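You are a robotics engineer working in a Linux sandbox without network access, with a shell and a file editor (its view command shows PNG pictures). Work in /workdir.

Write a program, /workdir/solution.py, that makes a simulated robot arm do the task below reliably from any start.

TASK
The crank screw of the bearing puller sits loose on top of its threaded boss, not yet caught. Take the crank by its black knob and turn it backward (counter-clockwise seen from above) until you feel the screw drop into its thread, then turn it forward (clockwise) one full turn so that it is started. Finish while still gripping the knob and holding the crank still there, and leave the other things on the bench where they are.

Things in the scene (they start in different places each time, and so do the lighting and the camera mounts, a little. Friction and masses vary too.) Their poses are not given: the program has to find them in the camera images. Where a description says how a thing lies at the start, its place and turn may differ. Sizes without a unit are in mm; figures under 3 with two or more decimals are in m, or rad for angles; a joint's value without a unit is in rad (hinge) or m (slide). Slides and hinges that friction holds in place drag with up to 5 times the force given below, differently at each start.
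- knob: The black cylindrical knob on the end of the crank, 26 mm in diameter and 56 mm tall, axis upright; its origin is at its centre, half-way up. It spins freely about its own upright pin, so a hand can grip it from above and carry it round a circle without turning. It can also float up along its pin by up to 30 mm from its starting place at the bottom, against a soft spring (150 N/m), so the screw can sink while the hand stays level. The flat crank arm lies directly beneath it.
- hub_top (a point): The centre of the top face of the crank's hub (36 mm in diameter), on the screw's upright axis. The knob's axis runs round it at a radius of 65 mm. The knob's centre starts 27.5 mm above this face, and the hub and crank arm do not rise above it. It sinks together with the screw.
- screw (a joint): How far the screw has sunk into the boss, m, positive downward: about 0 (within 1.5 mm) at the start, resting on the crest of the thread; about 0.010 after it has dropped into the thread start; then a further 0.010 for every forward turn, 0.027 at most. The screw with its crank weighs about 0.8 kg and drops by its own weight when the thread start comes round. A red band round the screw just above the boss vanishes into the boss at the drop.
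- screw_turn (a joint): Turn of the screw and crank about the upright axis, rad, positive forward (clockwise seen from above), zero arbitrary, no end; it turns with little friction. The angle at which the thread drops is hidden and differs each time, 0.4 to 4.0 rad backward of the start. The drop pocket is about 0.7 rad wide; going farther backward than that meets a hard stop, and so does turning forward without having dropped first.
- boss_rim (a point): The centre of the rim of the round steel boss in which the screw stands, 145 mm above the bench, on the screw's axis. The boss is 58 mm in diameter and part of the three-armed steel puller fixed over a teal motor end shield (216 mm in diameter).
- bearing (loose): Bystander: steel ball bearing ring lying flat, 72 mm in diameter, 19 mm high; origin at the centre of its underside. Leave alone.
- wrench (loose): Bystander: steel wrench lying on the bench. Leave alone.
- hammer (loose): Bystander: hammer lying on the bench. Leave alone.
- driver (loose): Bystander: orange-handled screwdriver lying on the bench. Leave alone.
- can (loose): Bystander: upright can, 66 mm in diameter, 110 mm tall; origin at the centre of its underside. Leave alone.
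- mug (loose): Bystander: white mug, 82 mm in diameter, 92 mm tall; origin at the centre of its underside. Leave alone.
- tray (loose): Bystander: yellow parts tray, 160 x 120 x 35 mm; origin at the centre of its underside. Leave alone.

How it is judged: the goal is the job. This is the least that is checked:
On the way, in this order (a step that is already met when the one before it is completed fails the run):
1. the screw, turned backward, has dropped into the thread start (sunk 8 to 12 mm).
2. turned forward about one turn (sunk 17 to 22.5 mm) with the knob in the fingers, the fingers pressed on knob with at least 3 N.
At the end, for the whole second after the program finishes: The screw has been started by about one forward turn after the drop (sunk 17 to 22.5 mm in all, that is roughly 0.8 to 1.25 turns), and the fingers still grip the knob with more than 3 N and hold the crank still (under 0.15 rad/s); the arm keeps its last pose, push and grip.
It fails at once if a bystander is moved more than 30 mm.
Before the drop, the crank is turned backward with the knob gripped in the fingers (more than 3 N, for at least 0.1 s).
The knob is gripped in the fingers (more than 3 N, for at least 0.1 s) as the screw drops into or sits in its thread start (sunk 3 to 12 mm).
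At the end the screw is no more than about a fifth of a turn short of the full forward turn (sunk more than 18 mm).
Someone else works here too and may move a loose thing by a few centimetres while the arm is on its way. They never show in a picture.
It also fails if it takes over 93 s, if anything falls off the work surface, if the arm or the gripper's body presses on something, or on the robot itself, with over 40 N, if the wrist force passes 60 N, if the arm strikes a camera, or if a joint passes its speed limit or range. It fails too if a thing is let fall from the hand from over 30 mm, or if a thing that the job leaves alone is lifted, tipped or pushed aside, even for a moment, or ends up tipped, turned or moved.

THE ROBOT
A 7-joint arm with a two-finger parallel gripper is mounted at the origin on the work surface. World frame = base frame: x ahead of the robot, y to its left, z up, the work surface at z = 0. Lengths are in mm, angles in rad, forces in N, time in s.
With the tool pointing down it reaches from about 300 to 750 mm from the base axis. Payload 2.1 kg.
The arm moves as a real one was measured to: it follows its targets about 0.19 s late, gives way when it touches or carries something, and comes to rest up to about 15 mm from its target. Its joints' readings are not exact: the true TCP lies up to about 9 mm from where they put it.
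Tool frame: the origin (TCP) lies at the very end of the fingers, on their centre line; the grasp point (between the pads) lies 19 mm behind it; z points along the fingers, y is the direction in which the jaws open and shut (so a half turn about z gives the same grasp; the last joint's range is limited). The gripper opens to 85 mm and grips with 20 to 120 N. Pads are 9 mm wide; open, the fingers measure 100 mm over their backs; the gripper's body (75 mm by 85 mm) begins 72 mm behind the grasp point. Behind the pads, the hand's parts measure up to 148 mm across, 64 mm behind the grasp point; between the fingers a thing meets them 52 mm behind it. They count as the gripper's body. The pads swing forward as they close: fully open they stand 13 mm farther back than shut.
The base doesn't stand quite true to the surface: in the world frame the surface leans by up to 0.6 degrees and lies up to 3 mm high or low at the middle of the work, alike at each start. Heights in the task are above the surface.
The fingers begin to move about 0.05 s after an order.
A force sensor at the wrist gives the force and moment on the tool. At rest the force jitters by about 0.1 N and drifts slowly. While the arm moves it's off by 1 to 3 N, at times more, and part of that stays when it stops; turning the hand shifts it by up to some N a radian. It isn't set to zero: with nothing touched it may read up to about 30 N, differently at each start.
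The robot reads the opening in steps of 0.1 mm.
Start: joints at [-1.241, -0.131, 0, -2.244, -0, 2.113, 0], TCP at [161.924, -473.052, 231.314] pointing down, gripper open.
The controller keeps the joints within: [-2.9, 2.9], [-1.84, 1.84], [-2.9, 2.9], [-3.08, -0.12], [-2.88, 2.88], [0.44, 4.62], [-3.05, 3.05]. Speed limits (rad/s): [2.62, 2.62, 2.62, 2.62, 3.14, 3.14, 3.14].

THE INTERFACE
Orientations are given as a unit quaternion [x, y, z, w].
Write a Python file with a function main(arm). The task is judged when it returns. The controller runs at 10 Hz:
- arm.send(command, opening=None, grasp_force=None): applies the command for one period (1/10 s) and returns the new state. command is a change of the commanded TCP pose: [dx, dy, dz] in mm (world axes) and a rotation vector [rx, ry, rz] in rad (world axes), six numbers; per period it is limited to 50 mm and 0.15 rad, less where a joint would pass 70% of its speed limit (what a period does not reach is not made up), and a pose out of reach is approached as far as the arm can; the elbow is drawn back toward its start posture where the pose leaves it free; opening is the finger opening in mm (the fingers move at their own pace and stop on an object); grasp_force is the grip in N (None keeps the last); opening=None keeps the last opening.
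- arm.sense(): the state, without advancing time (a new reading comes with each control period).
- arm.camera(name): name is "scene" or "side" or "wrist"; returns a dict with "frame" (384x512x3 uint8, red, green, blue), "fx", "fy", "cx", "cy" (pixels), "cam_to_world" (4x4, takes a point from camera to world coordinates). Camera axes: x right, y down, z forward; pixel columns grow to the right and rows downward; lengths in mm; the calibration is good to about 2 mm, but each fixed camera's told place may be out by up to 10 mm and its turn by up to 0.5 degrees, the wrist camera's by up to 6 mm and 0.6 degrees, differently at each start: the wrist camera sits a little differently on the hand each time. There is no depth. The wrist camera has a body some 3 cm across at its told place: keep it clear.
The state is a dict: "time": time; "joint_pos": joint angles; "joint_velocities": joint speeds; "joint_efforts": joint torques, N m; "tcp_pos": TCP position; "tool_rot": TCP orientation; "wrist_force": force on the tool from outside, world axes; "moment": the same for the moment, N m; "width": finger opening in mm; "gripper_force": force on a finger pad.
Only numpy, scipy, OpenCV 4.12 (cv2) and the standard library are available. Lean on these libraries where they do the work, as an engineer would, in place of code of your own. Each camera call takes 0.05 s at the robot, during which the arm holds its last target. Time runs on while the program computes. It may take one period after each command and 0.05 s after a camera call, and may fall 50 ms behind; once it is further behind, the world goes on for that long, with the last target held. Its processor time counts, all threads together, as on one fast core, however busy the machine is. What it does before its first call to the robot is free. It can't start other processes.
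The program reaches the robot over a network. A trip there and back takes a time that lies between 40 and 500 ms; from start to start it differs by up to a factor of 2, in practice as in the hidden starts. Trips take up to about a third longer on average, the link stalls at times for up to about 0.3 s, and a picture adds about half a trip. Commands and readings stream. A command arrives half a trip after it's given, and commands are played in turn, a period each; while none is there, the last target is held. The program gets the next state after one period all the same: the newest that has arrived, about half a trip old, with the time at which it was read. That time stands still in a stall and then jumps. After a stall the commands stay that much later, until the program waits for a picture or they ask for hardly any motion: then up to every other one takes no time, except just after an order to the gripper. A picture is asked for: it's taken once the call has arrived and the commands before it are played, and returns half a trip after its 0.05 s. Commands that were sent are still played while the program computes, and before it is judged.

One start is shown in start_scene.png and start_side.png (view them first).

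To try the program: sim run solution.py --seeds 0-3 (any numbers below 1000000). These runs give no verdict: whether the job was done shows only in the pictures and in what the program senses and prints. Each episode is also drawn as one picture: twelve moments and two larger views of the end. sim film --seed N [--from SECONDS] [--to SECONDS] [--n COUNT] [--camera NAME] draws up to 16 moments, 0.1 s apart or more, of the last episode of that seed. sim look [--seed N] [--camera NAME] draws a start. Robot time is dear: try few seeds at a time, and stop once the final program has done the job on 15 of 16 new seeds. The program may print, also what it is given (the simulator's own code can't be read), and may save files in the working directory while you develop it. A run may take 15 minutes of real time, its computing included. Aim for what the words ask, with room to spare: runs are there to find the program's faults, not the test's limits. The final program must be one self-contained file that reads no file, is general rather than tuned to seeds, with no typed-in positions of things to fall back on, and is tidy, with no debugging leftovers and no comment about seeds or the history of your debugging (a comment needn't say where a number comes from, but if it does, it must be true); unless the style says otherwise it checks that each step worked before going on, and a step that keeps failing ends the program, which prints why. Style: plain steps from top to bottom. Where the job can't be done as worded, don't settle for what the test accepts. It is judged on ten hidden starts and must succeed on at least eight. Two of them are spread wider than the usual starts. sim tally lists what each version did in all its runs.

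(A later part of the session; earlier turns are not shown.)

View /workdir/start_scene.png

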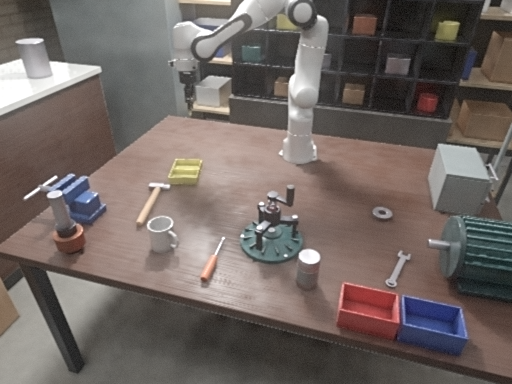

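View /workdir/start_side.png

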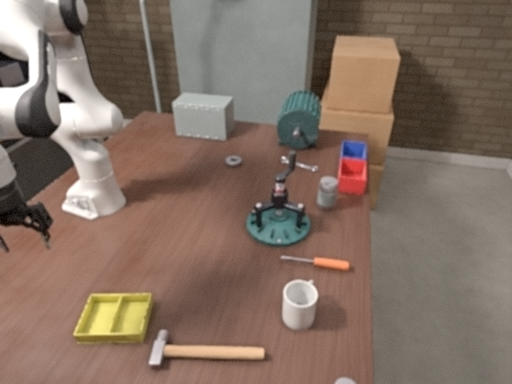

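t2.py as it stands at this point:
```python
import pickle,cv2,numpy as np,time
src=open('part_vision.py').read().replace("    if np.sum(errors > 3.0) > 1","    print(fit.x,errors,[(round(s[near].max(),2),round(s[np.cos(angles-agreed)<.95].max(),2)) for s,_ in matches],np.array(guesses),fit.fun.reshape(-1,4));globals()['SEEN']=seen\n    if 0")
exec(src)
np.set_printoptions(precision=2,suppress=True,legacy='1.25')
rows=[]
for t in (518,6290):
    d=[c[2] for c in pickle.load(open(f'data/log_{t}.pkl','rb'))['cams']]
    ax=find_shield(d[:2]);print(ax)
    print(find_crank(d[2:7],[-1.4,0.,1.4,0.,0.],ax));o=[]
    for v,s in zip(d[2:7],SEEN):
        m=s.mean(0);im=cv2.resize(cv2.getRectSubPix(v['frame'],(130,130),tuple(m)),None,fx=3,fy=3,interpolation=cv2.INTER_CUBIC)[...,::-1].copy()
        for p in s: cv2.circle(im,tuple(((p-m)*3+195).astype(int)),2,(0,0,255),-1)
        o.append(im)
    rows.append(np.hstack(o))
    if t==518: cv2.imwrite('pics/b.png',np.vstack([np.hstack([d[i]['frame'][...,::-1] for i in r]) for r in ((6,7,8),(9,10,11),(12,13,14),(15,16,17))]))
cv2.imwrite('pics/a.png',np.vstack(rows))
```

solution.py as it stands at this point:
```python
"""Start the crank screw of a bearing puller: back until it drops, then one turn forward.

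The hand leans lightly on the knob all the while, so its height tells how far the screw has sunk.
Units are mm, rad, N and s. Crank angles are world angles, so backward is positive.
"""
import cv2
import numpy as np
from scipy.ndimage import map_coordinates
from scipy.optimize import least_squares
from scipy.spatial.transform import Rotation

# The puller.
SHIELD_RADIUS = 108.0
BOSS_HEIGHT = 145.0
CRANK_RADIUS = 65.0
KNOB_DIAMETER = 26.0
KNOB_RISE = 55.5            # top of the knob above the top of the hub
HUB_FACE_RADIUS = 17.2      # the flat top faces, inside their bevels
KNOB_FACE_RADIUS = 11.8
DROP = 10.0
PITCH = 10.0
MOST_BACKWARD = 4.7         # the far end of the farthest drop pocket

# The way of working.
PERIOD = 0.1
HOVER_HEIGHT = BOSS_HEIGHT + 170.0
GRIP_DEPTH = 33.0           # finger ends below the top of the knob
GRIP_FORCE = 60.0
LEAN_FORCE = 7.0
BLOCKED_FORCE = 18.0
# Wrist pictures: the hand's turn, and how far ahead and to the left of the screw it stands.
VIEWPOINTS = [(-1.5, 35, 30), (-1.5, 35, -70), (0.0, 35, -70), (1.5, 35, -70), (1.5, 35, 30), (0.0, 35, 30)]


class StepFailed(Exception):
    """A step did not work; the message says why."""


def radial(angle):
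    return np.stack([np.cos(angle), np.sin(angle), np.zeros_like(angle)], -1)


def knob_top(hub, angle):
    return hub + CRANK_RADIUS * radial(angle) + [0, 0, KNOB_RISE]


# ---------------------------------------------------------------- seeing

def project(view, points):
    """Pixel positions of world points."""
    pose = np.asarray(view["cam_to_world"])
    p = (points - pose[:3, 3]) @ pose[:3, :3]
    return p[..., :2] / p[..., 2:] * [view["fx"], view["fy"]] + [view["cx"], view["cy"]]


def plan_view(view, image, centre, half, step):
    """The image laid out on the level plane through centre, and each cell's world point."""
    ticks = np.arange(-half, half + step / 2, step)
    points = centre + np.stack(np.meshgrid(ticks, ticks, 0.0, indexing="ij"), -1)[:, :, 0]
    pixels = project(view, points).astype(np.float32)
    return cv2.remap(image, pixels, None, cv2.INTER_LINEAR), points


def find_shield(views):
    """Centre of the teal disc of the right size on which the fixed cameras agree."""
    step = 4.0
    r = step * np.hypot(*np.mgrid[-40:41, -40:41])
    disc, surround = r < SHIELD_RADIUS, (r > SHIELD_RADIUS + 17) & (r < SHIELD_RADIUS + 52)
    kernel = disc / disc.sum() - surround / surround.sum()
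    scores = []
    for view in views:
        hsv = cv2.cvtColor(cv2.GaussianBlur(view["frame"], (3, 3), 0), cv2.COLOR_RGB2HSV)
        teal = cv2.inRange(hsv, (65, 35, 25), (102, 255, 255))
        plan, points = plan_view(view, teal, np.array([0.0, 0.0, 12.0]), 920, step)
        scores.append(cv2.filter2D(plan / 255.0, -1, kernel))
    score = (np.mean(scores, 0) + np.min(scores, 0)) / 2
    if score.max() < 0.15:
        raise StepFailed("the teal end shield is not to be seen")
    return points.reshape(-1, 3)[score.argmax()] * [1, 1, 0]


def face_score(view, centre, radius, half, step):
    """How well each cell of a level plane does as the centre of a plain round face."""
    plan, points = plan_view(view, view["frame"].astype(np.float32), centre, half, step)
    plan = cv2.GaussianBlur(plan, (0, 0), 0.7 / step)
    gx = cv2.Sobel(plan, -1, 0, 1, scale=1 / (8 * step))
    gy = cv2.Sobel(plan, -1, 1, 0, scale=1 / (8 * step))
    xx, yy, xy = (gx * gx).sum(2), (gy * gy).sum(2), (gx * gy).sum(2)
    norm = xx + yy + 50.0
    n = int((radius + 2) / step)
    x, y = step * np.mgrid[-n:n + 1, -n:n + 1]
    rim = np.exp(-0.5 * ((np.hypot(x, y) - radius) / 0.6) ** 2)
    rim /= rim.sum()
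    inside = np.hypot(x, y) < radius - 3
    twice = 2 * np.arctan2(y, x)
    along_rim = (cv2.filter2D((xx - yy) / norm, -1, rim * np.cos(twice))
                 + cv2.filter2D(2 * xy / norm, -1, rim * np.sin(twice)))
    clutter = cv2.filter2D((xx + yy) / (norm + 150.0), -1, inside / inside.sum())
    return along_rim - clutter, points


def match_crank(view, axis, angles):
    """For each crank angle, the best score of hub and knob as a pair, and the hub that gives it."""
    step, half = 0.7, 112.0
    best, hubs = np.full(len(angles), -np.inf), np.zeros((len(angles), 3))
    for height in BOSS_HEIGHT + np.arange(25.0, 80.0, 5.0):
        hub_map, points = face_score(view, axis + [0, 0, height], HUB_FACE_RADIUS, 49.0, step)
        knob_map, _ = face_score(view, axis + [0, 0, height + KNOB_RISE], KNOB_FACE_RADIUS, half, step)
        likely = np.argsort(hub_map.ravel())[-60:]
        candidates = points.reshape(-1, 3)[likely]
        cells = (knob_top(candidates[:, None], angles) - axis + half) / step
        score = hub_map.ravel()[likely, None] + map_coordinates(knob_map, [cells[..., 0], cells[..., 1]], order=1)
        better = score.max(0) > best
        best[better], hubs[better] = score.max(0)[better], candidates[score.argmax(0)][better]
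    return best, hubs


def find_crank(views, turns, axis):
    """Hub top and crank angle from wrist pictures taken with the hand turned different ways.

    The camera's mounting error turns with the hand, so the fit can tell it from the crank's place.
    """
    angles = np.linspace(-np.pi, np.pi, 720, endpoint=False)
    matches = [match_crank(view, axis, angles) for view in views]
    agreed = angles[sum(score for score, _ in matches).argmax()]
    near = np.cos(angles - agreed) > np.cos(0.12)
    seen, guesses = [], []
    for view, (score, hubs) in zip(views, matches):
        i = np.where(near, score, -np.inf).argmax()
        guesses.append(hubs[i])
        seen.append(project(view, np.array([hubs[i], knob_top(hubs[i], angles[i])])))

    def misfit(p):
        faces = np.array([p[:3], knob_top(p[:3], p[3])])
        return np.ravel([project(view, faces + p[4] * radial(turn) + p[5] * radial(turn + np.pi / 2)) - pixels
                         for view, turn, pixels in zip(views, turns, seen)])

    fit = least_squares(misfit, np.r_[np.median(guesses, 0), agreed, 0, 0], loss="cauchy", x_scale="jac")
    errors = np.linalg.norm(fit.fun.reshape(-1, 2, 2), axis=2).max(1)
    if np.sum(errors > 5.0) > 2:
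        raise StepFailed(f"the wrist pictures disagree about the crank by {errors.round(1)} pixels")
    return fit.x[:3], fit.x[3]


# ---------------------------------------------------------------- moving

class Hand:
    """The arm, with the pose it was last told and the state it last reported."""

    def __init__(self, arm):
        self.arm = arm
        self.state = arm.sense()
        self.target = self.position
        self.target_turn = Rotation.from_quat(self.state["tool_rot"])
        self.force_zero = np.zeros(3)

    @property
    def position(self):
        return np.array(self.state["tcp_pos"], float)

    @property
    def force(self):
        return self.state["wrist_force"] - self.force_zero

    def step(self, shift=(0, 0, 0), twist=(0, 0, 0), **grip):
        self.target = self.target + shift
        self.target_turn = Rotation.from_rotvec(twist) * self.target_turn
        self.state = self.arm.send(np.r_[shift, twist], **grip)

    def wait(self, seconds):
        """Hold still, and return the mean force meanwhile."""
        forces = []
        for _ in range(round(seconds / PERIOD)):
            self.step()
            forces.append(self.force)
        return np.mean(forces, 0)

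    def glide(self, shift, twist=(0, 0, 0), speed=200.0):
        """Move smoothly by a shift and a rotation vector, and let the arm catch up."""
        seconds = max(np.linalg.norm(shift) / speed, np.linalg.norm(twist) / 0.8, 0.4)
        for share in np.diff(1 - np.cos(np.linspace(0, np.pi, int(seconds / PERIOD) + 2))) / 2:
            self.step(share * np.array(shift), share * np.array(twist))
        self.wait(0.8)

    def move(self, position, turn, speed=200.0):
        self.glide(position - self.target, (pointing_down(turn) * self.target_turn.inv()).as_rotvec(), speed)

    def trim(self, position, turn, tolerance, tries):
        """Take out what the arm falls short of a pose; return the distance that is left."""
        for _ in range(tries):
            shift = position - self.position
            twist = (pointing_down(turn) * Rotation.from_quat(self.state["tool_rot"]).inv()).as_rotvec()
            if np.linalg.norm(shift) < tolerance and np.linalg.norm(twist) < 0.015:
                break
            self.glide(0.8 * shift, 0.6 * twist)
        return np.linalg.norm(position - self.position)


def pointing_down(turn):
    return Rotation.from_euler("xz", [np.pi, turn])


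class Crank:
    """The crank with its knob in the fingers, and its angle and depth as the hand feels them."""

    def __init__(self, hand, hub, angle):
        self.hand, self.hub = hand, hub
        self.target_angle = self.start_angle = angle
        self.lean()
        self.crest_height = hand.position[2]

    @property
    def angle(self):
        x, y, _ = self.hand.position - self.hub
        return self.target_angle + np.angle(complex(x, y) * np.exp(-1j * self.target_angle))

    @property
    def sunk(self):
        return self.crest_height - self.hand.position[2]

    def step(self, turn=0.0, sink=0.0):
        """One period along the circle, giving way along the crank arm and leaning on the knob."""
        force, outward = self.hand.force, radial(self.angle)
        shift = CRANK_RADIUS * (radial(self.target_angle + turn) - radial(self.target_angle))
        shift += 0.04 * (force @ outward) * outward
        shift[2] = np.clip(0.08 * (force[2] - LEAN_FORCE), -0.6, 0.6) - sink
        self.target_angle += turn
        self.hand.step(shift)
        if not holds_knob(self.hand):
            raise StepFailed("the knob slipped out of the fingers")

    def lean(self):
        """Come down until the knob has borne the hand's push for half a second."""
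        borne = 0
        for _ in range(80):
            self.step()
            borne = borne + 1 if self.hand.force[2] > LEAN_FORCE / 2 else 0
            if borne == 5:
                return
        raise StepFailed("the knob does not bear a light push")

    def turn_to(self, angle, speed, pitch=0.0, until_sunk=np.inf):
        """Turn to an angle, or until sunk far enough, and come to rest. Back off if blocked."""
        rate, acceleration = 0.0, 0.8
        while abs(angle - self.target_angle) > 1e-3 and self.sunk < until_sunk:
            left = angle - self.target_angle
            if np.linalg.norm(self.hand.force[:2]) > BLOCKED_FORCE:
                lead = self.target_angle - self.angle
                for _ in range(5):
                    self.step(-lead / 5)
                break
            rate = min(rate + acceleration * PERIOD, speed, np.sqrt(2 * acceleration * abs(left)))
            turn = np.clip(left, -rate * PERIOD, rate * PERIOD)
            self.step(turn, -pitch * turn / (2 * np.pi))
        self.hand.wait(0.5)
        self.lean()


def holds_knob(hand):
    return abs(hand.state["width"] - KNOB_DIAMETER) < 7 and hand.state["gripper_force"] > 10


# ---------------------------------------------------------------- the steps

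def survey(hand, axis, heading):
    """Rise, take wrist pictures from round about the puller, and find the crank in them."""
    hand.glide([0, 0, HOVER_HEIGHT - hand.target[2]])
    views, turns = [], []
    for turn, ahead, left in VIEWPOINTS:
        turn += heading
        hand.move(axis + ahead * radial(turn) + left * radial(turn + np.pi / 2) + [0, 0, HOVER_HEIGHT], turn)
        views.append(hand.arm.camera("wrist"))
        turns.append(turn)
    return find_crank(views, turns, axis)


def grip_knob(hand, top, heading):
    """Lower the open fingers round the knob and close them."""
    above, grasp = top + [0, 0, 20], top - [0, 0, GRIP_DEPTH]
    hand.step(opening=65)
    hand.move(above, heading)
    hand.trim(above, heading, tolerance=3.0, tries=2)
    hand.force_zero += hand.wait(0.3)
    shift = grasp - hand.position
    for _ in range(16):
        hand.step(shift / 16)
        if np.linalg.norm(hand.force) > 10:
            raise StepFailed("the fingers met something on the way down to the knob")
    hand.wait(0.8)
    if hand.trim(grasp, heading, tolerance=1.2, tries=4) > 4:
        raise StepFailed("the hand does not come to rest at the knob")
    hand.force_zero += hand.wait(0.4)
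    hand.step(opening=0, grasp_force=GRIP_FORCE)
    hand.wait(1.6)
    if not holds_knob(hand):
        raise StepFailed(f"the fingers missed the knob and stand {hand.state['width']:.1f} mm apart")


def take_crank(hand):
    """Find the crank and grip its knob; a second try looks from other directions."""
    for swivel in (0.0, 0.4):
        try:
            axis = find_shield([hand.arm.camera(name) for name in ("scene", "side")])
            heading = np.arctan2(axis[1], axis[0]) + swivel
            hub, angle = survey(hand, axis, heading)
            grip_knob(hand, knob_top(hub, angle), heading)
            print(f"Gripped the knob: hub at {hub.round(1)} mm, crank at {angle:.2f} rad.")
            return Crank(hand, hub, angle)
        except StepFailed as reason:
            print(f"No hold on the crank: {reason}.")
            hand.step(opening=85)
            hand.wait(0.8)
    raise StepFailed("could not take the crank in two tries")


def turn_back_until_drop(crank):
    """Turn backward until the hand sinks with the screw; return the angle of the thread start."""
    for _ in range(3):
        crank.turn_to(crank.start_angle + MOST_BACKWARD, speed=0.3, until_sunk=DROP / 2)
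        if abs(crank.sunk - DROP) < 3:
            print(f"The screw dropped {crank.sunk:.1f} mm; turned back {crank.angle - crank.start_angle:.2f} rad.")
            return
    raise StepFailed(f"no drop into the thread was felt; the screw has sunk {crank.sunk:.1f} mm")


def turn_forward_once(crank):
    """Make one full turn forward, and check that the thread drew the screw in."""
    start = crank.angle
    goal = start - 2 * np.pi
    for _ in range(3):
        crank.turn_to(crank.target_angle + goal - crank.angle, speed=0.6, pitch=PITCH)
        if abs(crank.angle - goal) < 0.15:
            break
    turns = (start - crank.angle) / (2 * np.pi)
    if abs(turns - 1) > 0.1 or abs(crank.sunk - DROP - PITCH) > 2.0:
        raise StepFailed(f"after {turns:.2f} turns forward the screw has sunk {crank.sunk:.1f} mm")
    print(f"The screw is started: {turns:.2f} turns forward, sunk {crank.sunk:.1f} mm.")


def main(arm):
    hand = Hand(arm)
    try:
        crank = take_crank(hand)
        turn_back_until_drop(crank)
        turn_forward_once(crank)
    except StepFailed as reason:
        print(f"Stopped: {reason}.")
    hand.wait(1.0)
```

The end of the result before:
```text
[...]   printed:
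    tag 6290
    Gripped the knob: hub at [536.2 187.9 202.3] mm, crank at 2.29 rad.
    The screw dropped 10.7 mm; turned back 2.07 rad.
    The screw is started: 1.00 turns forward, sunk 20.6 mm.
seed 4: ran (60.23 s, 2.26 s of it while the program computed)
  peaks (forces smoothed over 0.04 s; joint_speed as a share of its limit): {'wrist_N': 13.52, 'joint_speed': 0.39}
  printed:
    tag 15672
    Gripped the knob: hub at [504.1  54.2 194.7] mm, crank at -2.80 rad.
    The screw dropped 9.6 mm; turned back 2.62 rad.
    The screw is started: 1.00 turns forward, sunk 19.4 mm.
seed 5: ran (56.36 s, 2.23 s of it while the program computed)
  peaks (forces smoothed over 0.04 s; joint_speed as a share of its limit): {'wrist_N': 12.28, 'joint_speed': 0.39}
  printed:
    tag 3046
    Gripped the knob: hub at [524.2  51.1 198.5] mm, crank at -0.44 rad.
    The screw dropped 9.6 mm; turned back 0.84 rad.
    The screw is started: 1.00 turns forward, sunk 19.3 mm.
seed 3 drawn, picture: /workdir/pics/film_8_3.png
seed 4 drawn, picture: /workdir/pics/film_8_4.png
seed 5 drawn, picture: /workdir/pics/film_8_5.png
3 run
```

```bash
cd /workdir; python3 plot.py 15672 3046
cat > t3.py <<'E'
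import pickle,cv2,numpy as np,sys
src=open('solution.py').read().replace("    if np.sum(errors > 5.0) > 2","    print('  fit',fit.x,'px',errors,'margin %.2f'%((lambda s:s.max()-s[np.cos(angles-agreed)<.95].max())(sum(s for s,_ in matches))/6))\n    if 0").replace("    if score.max() < 0.15","    print('  shield %.2f'%score.max())\n    if score.max() < 0.15")
exec(src)
np.set_printoptions(precision=1,suppress=True,legacy='1.25',linewidth=200)
cols=[]
for t in sys.argv[1:]:
    d=[c[2] for c in pickle.load(open(f'data/log_{t}.pkl','rb'))['cams']];print(t)
    ax=find_shield(d[:2]);h=np.arctan2(ax[1],ax[0])
    hub,a=find_crank(d[2:8],[v[0]+h for v in VIEWPOINTS],ax);print('  hub-axis',hub-ax)
    o=[cv2.resize(d[-1]['frame'][185:315,160:290,::-1],(390,390),interpolation=2)]
    for c in (d[1],d[-2]): o.append(cv2.resize(cv2.getRectSubPix(c['frame'],(78,78),tuple(project(c,hub)))[...,::-1],(390,390),interpolation=2))
    cols.append(np.vstack(o))
cv2.imwrite('pics/a.png',np.hstack(cols))
E
python3 t3.py 6290 15672 3046
```

View /workdir/pics/plot.png

View /workdir/pics/a.png

View /workdir/pics/film_8_4.png

```text
15672 circle [501.95603268  59.3114501   65.39830208]
back 2.464005762149037 fwd 6.276204331518963
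3046 circle [526.17142397  55.98968288  65.27125443]
back 0.8511187167258838 fwd 6.285668842523461
6290
  shield 0.75
  fit [536.2 187.9 202.3   2.3   0.4   0.1] px [1.9 1.4 2.7 2.1 2.3 1.2] margin 0.37
  hub-axis [  0.2  -0.1 202.3]
15672
  shield 0.44
  fit [504.1  54.2 194.7  -2.8  -0.3  -0.4] px [1.3 1.3 1.6 1.3 1.1 1.8] margin 0.53
  hub-axis [ 12.1  -1.8 194.7]
3046
  shield 0.78
  fit [524.2  51.1 198.5  -0.4  -3.7   2.1] px [1.8 1.2 1.1 1.2 3.8 0.6] margin 0.37
  hub-axis [  4.2  -4.9 198.5]
```

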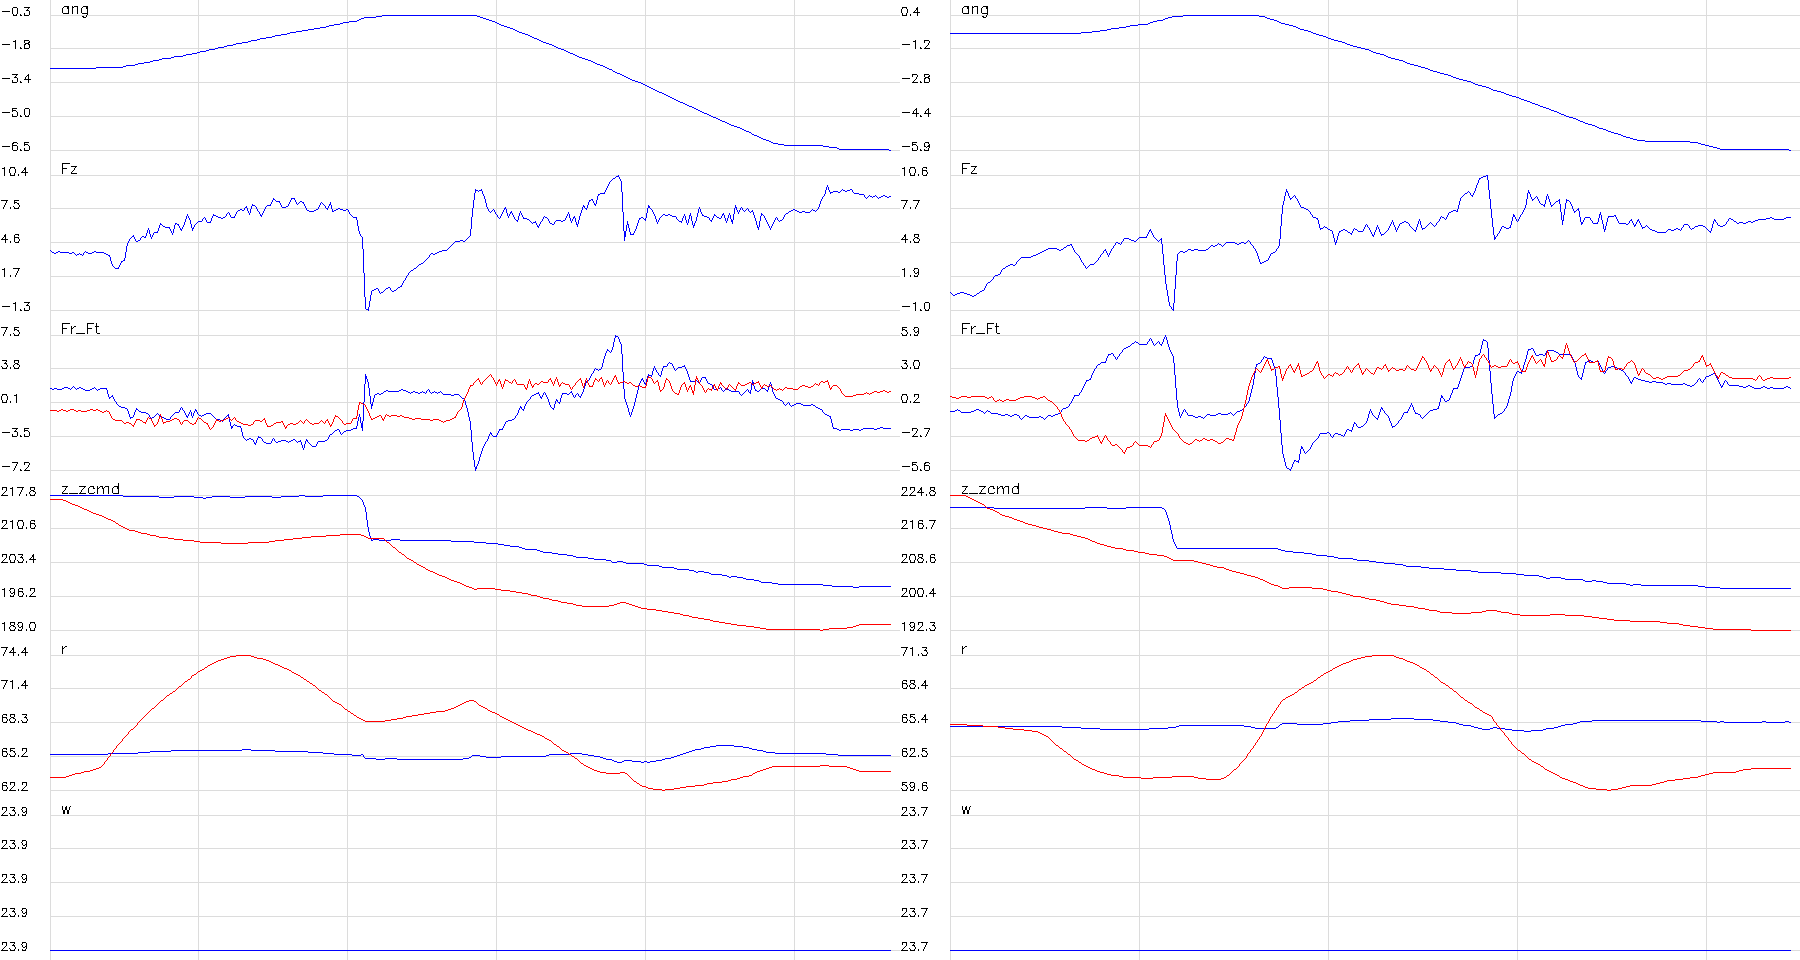

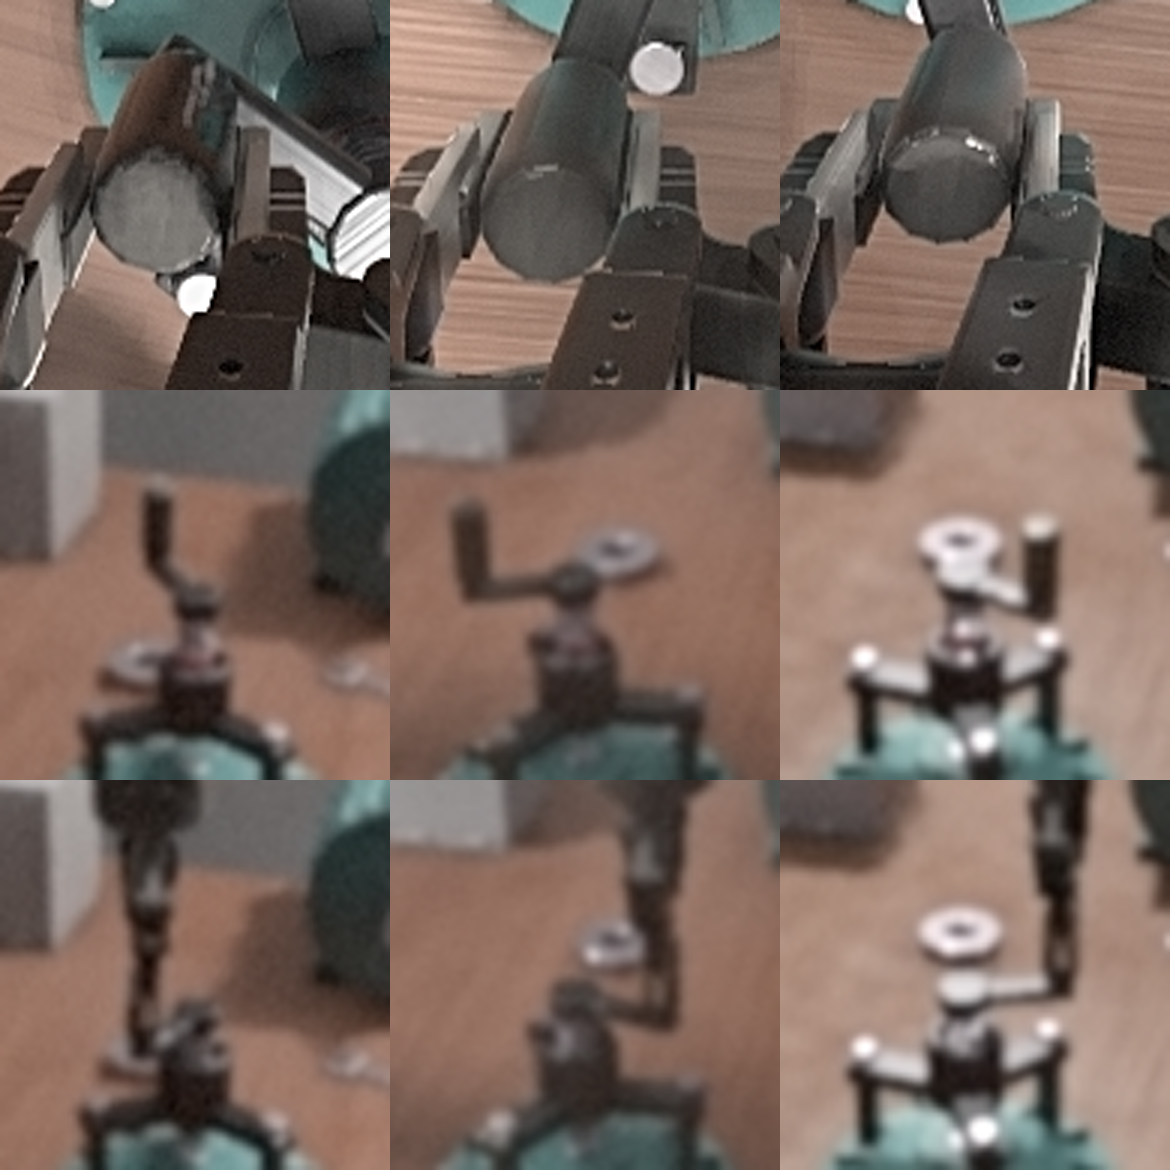

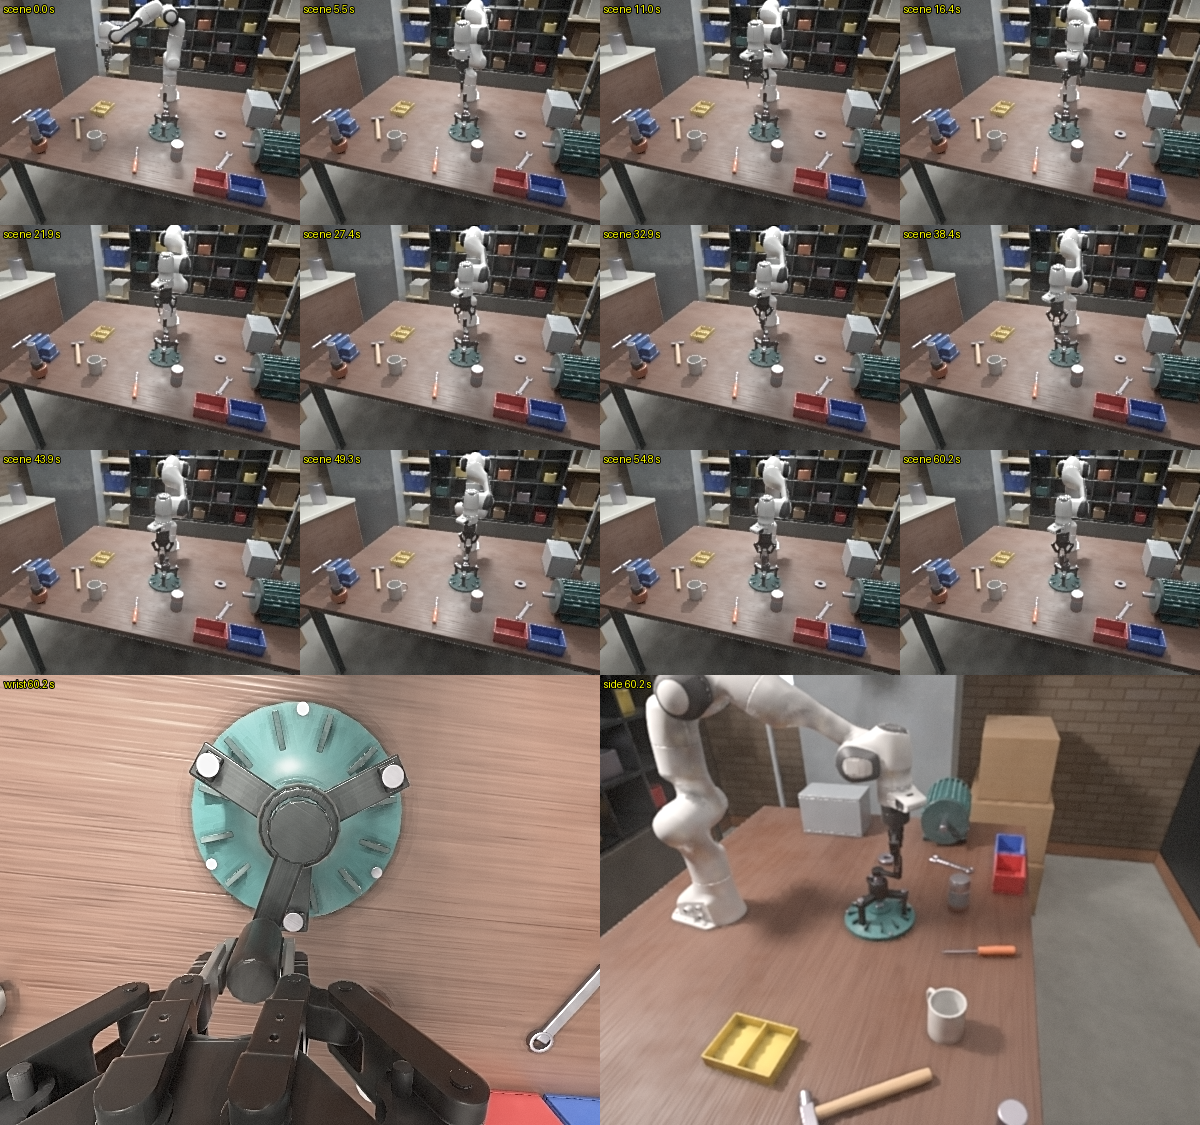

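```bash
cd /workdir; python3 - <<'E'
s=open('solution.py').read()
def rep(a,b):
    global s
    assert s.count(a)==1,a; s=s.replace(a,b)
rep('''        self.lean()
        self.crest_height = hand.position[2]
''','''        self.crest_angle = angle    # the last angle at which the screw still rode on the crest
        self.crest_height = hand.position[2]
''')
rep('''        self.hand.step(shift)
        if not holds''','''        self.hand.step(shift)
        if self.sunk < DROP / 4:
            self.crest_angle = self.angle
        if not holds''')
rep('''sinks with the screw; return the angle of the thread start."""
''','''sinks with the screw."""
    crank.lean()
    crank.crest_height = crank.hand.position[2]
''')
rep('''Make one full turn forward, and check that the thread drew the screw in."""
    start = crank.angle''','''Make one full turn forward from the drop, and check that the thread drew the screw in."""
    start = crank.crest_angle''')
rep('''"""Rise, take wrist pictures from round about the puller, and find the crank in them."""
    hand.glide([0, 0, HOVER_HEIGHT - hand.target[2]])
''','''"""Take wrist pictures from round about the puller, and find the crank in them."""
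''')
rep('''        try:
            axis =''','''        hand.glide([0, 0, HOVER_HEIGHT - hand.target[2]], speed=120.0)
        try:
            axis =''')
rep('''turn, speed=200.0):
        self.glide(position - self.target, (pointing_down(turn) * self.target_turn.inv()).as_rotvec(), speed)''','''turn):
        self.glide(position - self.target, (pointing_down(turn) * self.target_turn.inv()).as_rotvec())''')
open('solution.py','w').write(s)
import pickle,cv2,numpy as np
exec(s);rows=[]
for t in (518,6290,15672,3046):
    d=[c[2] for c in pickle.load(open(f'data/log_{t}.pkl','rb'))['cams']];ax=find_shield(d[:2])+[0,0,12];o=[]
    for v in d[:2]:
        f=cv2.GaussianBlur(v['frame'],(3,3),0)
        m1=cv2.inRange(cv2.cvtColor(f,cv2.COLOR_RGB2HSV),(65,35,25),(102,255,255));m2=cv2.inRange(cv2.cvtColor(f,cv2.COLOR_RGB2HSV),(45,18,20),(102,255,255))
        o+=[plan_view(v,i,ax,250,2.)[0] for i in(v['frame'][...,::-1].copy(),cv2.cvtColor(m1,8),cv2.cvtColor(m2,8))]
    rows.append(np.hstack(o))
cv2.imwrite('pics/a.png',np.vstack(rows))
E
```

View /workdir/pics/a.png

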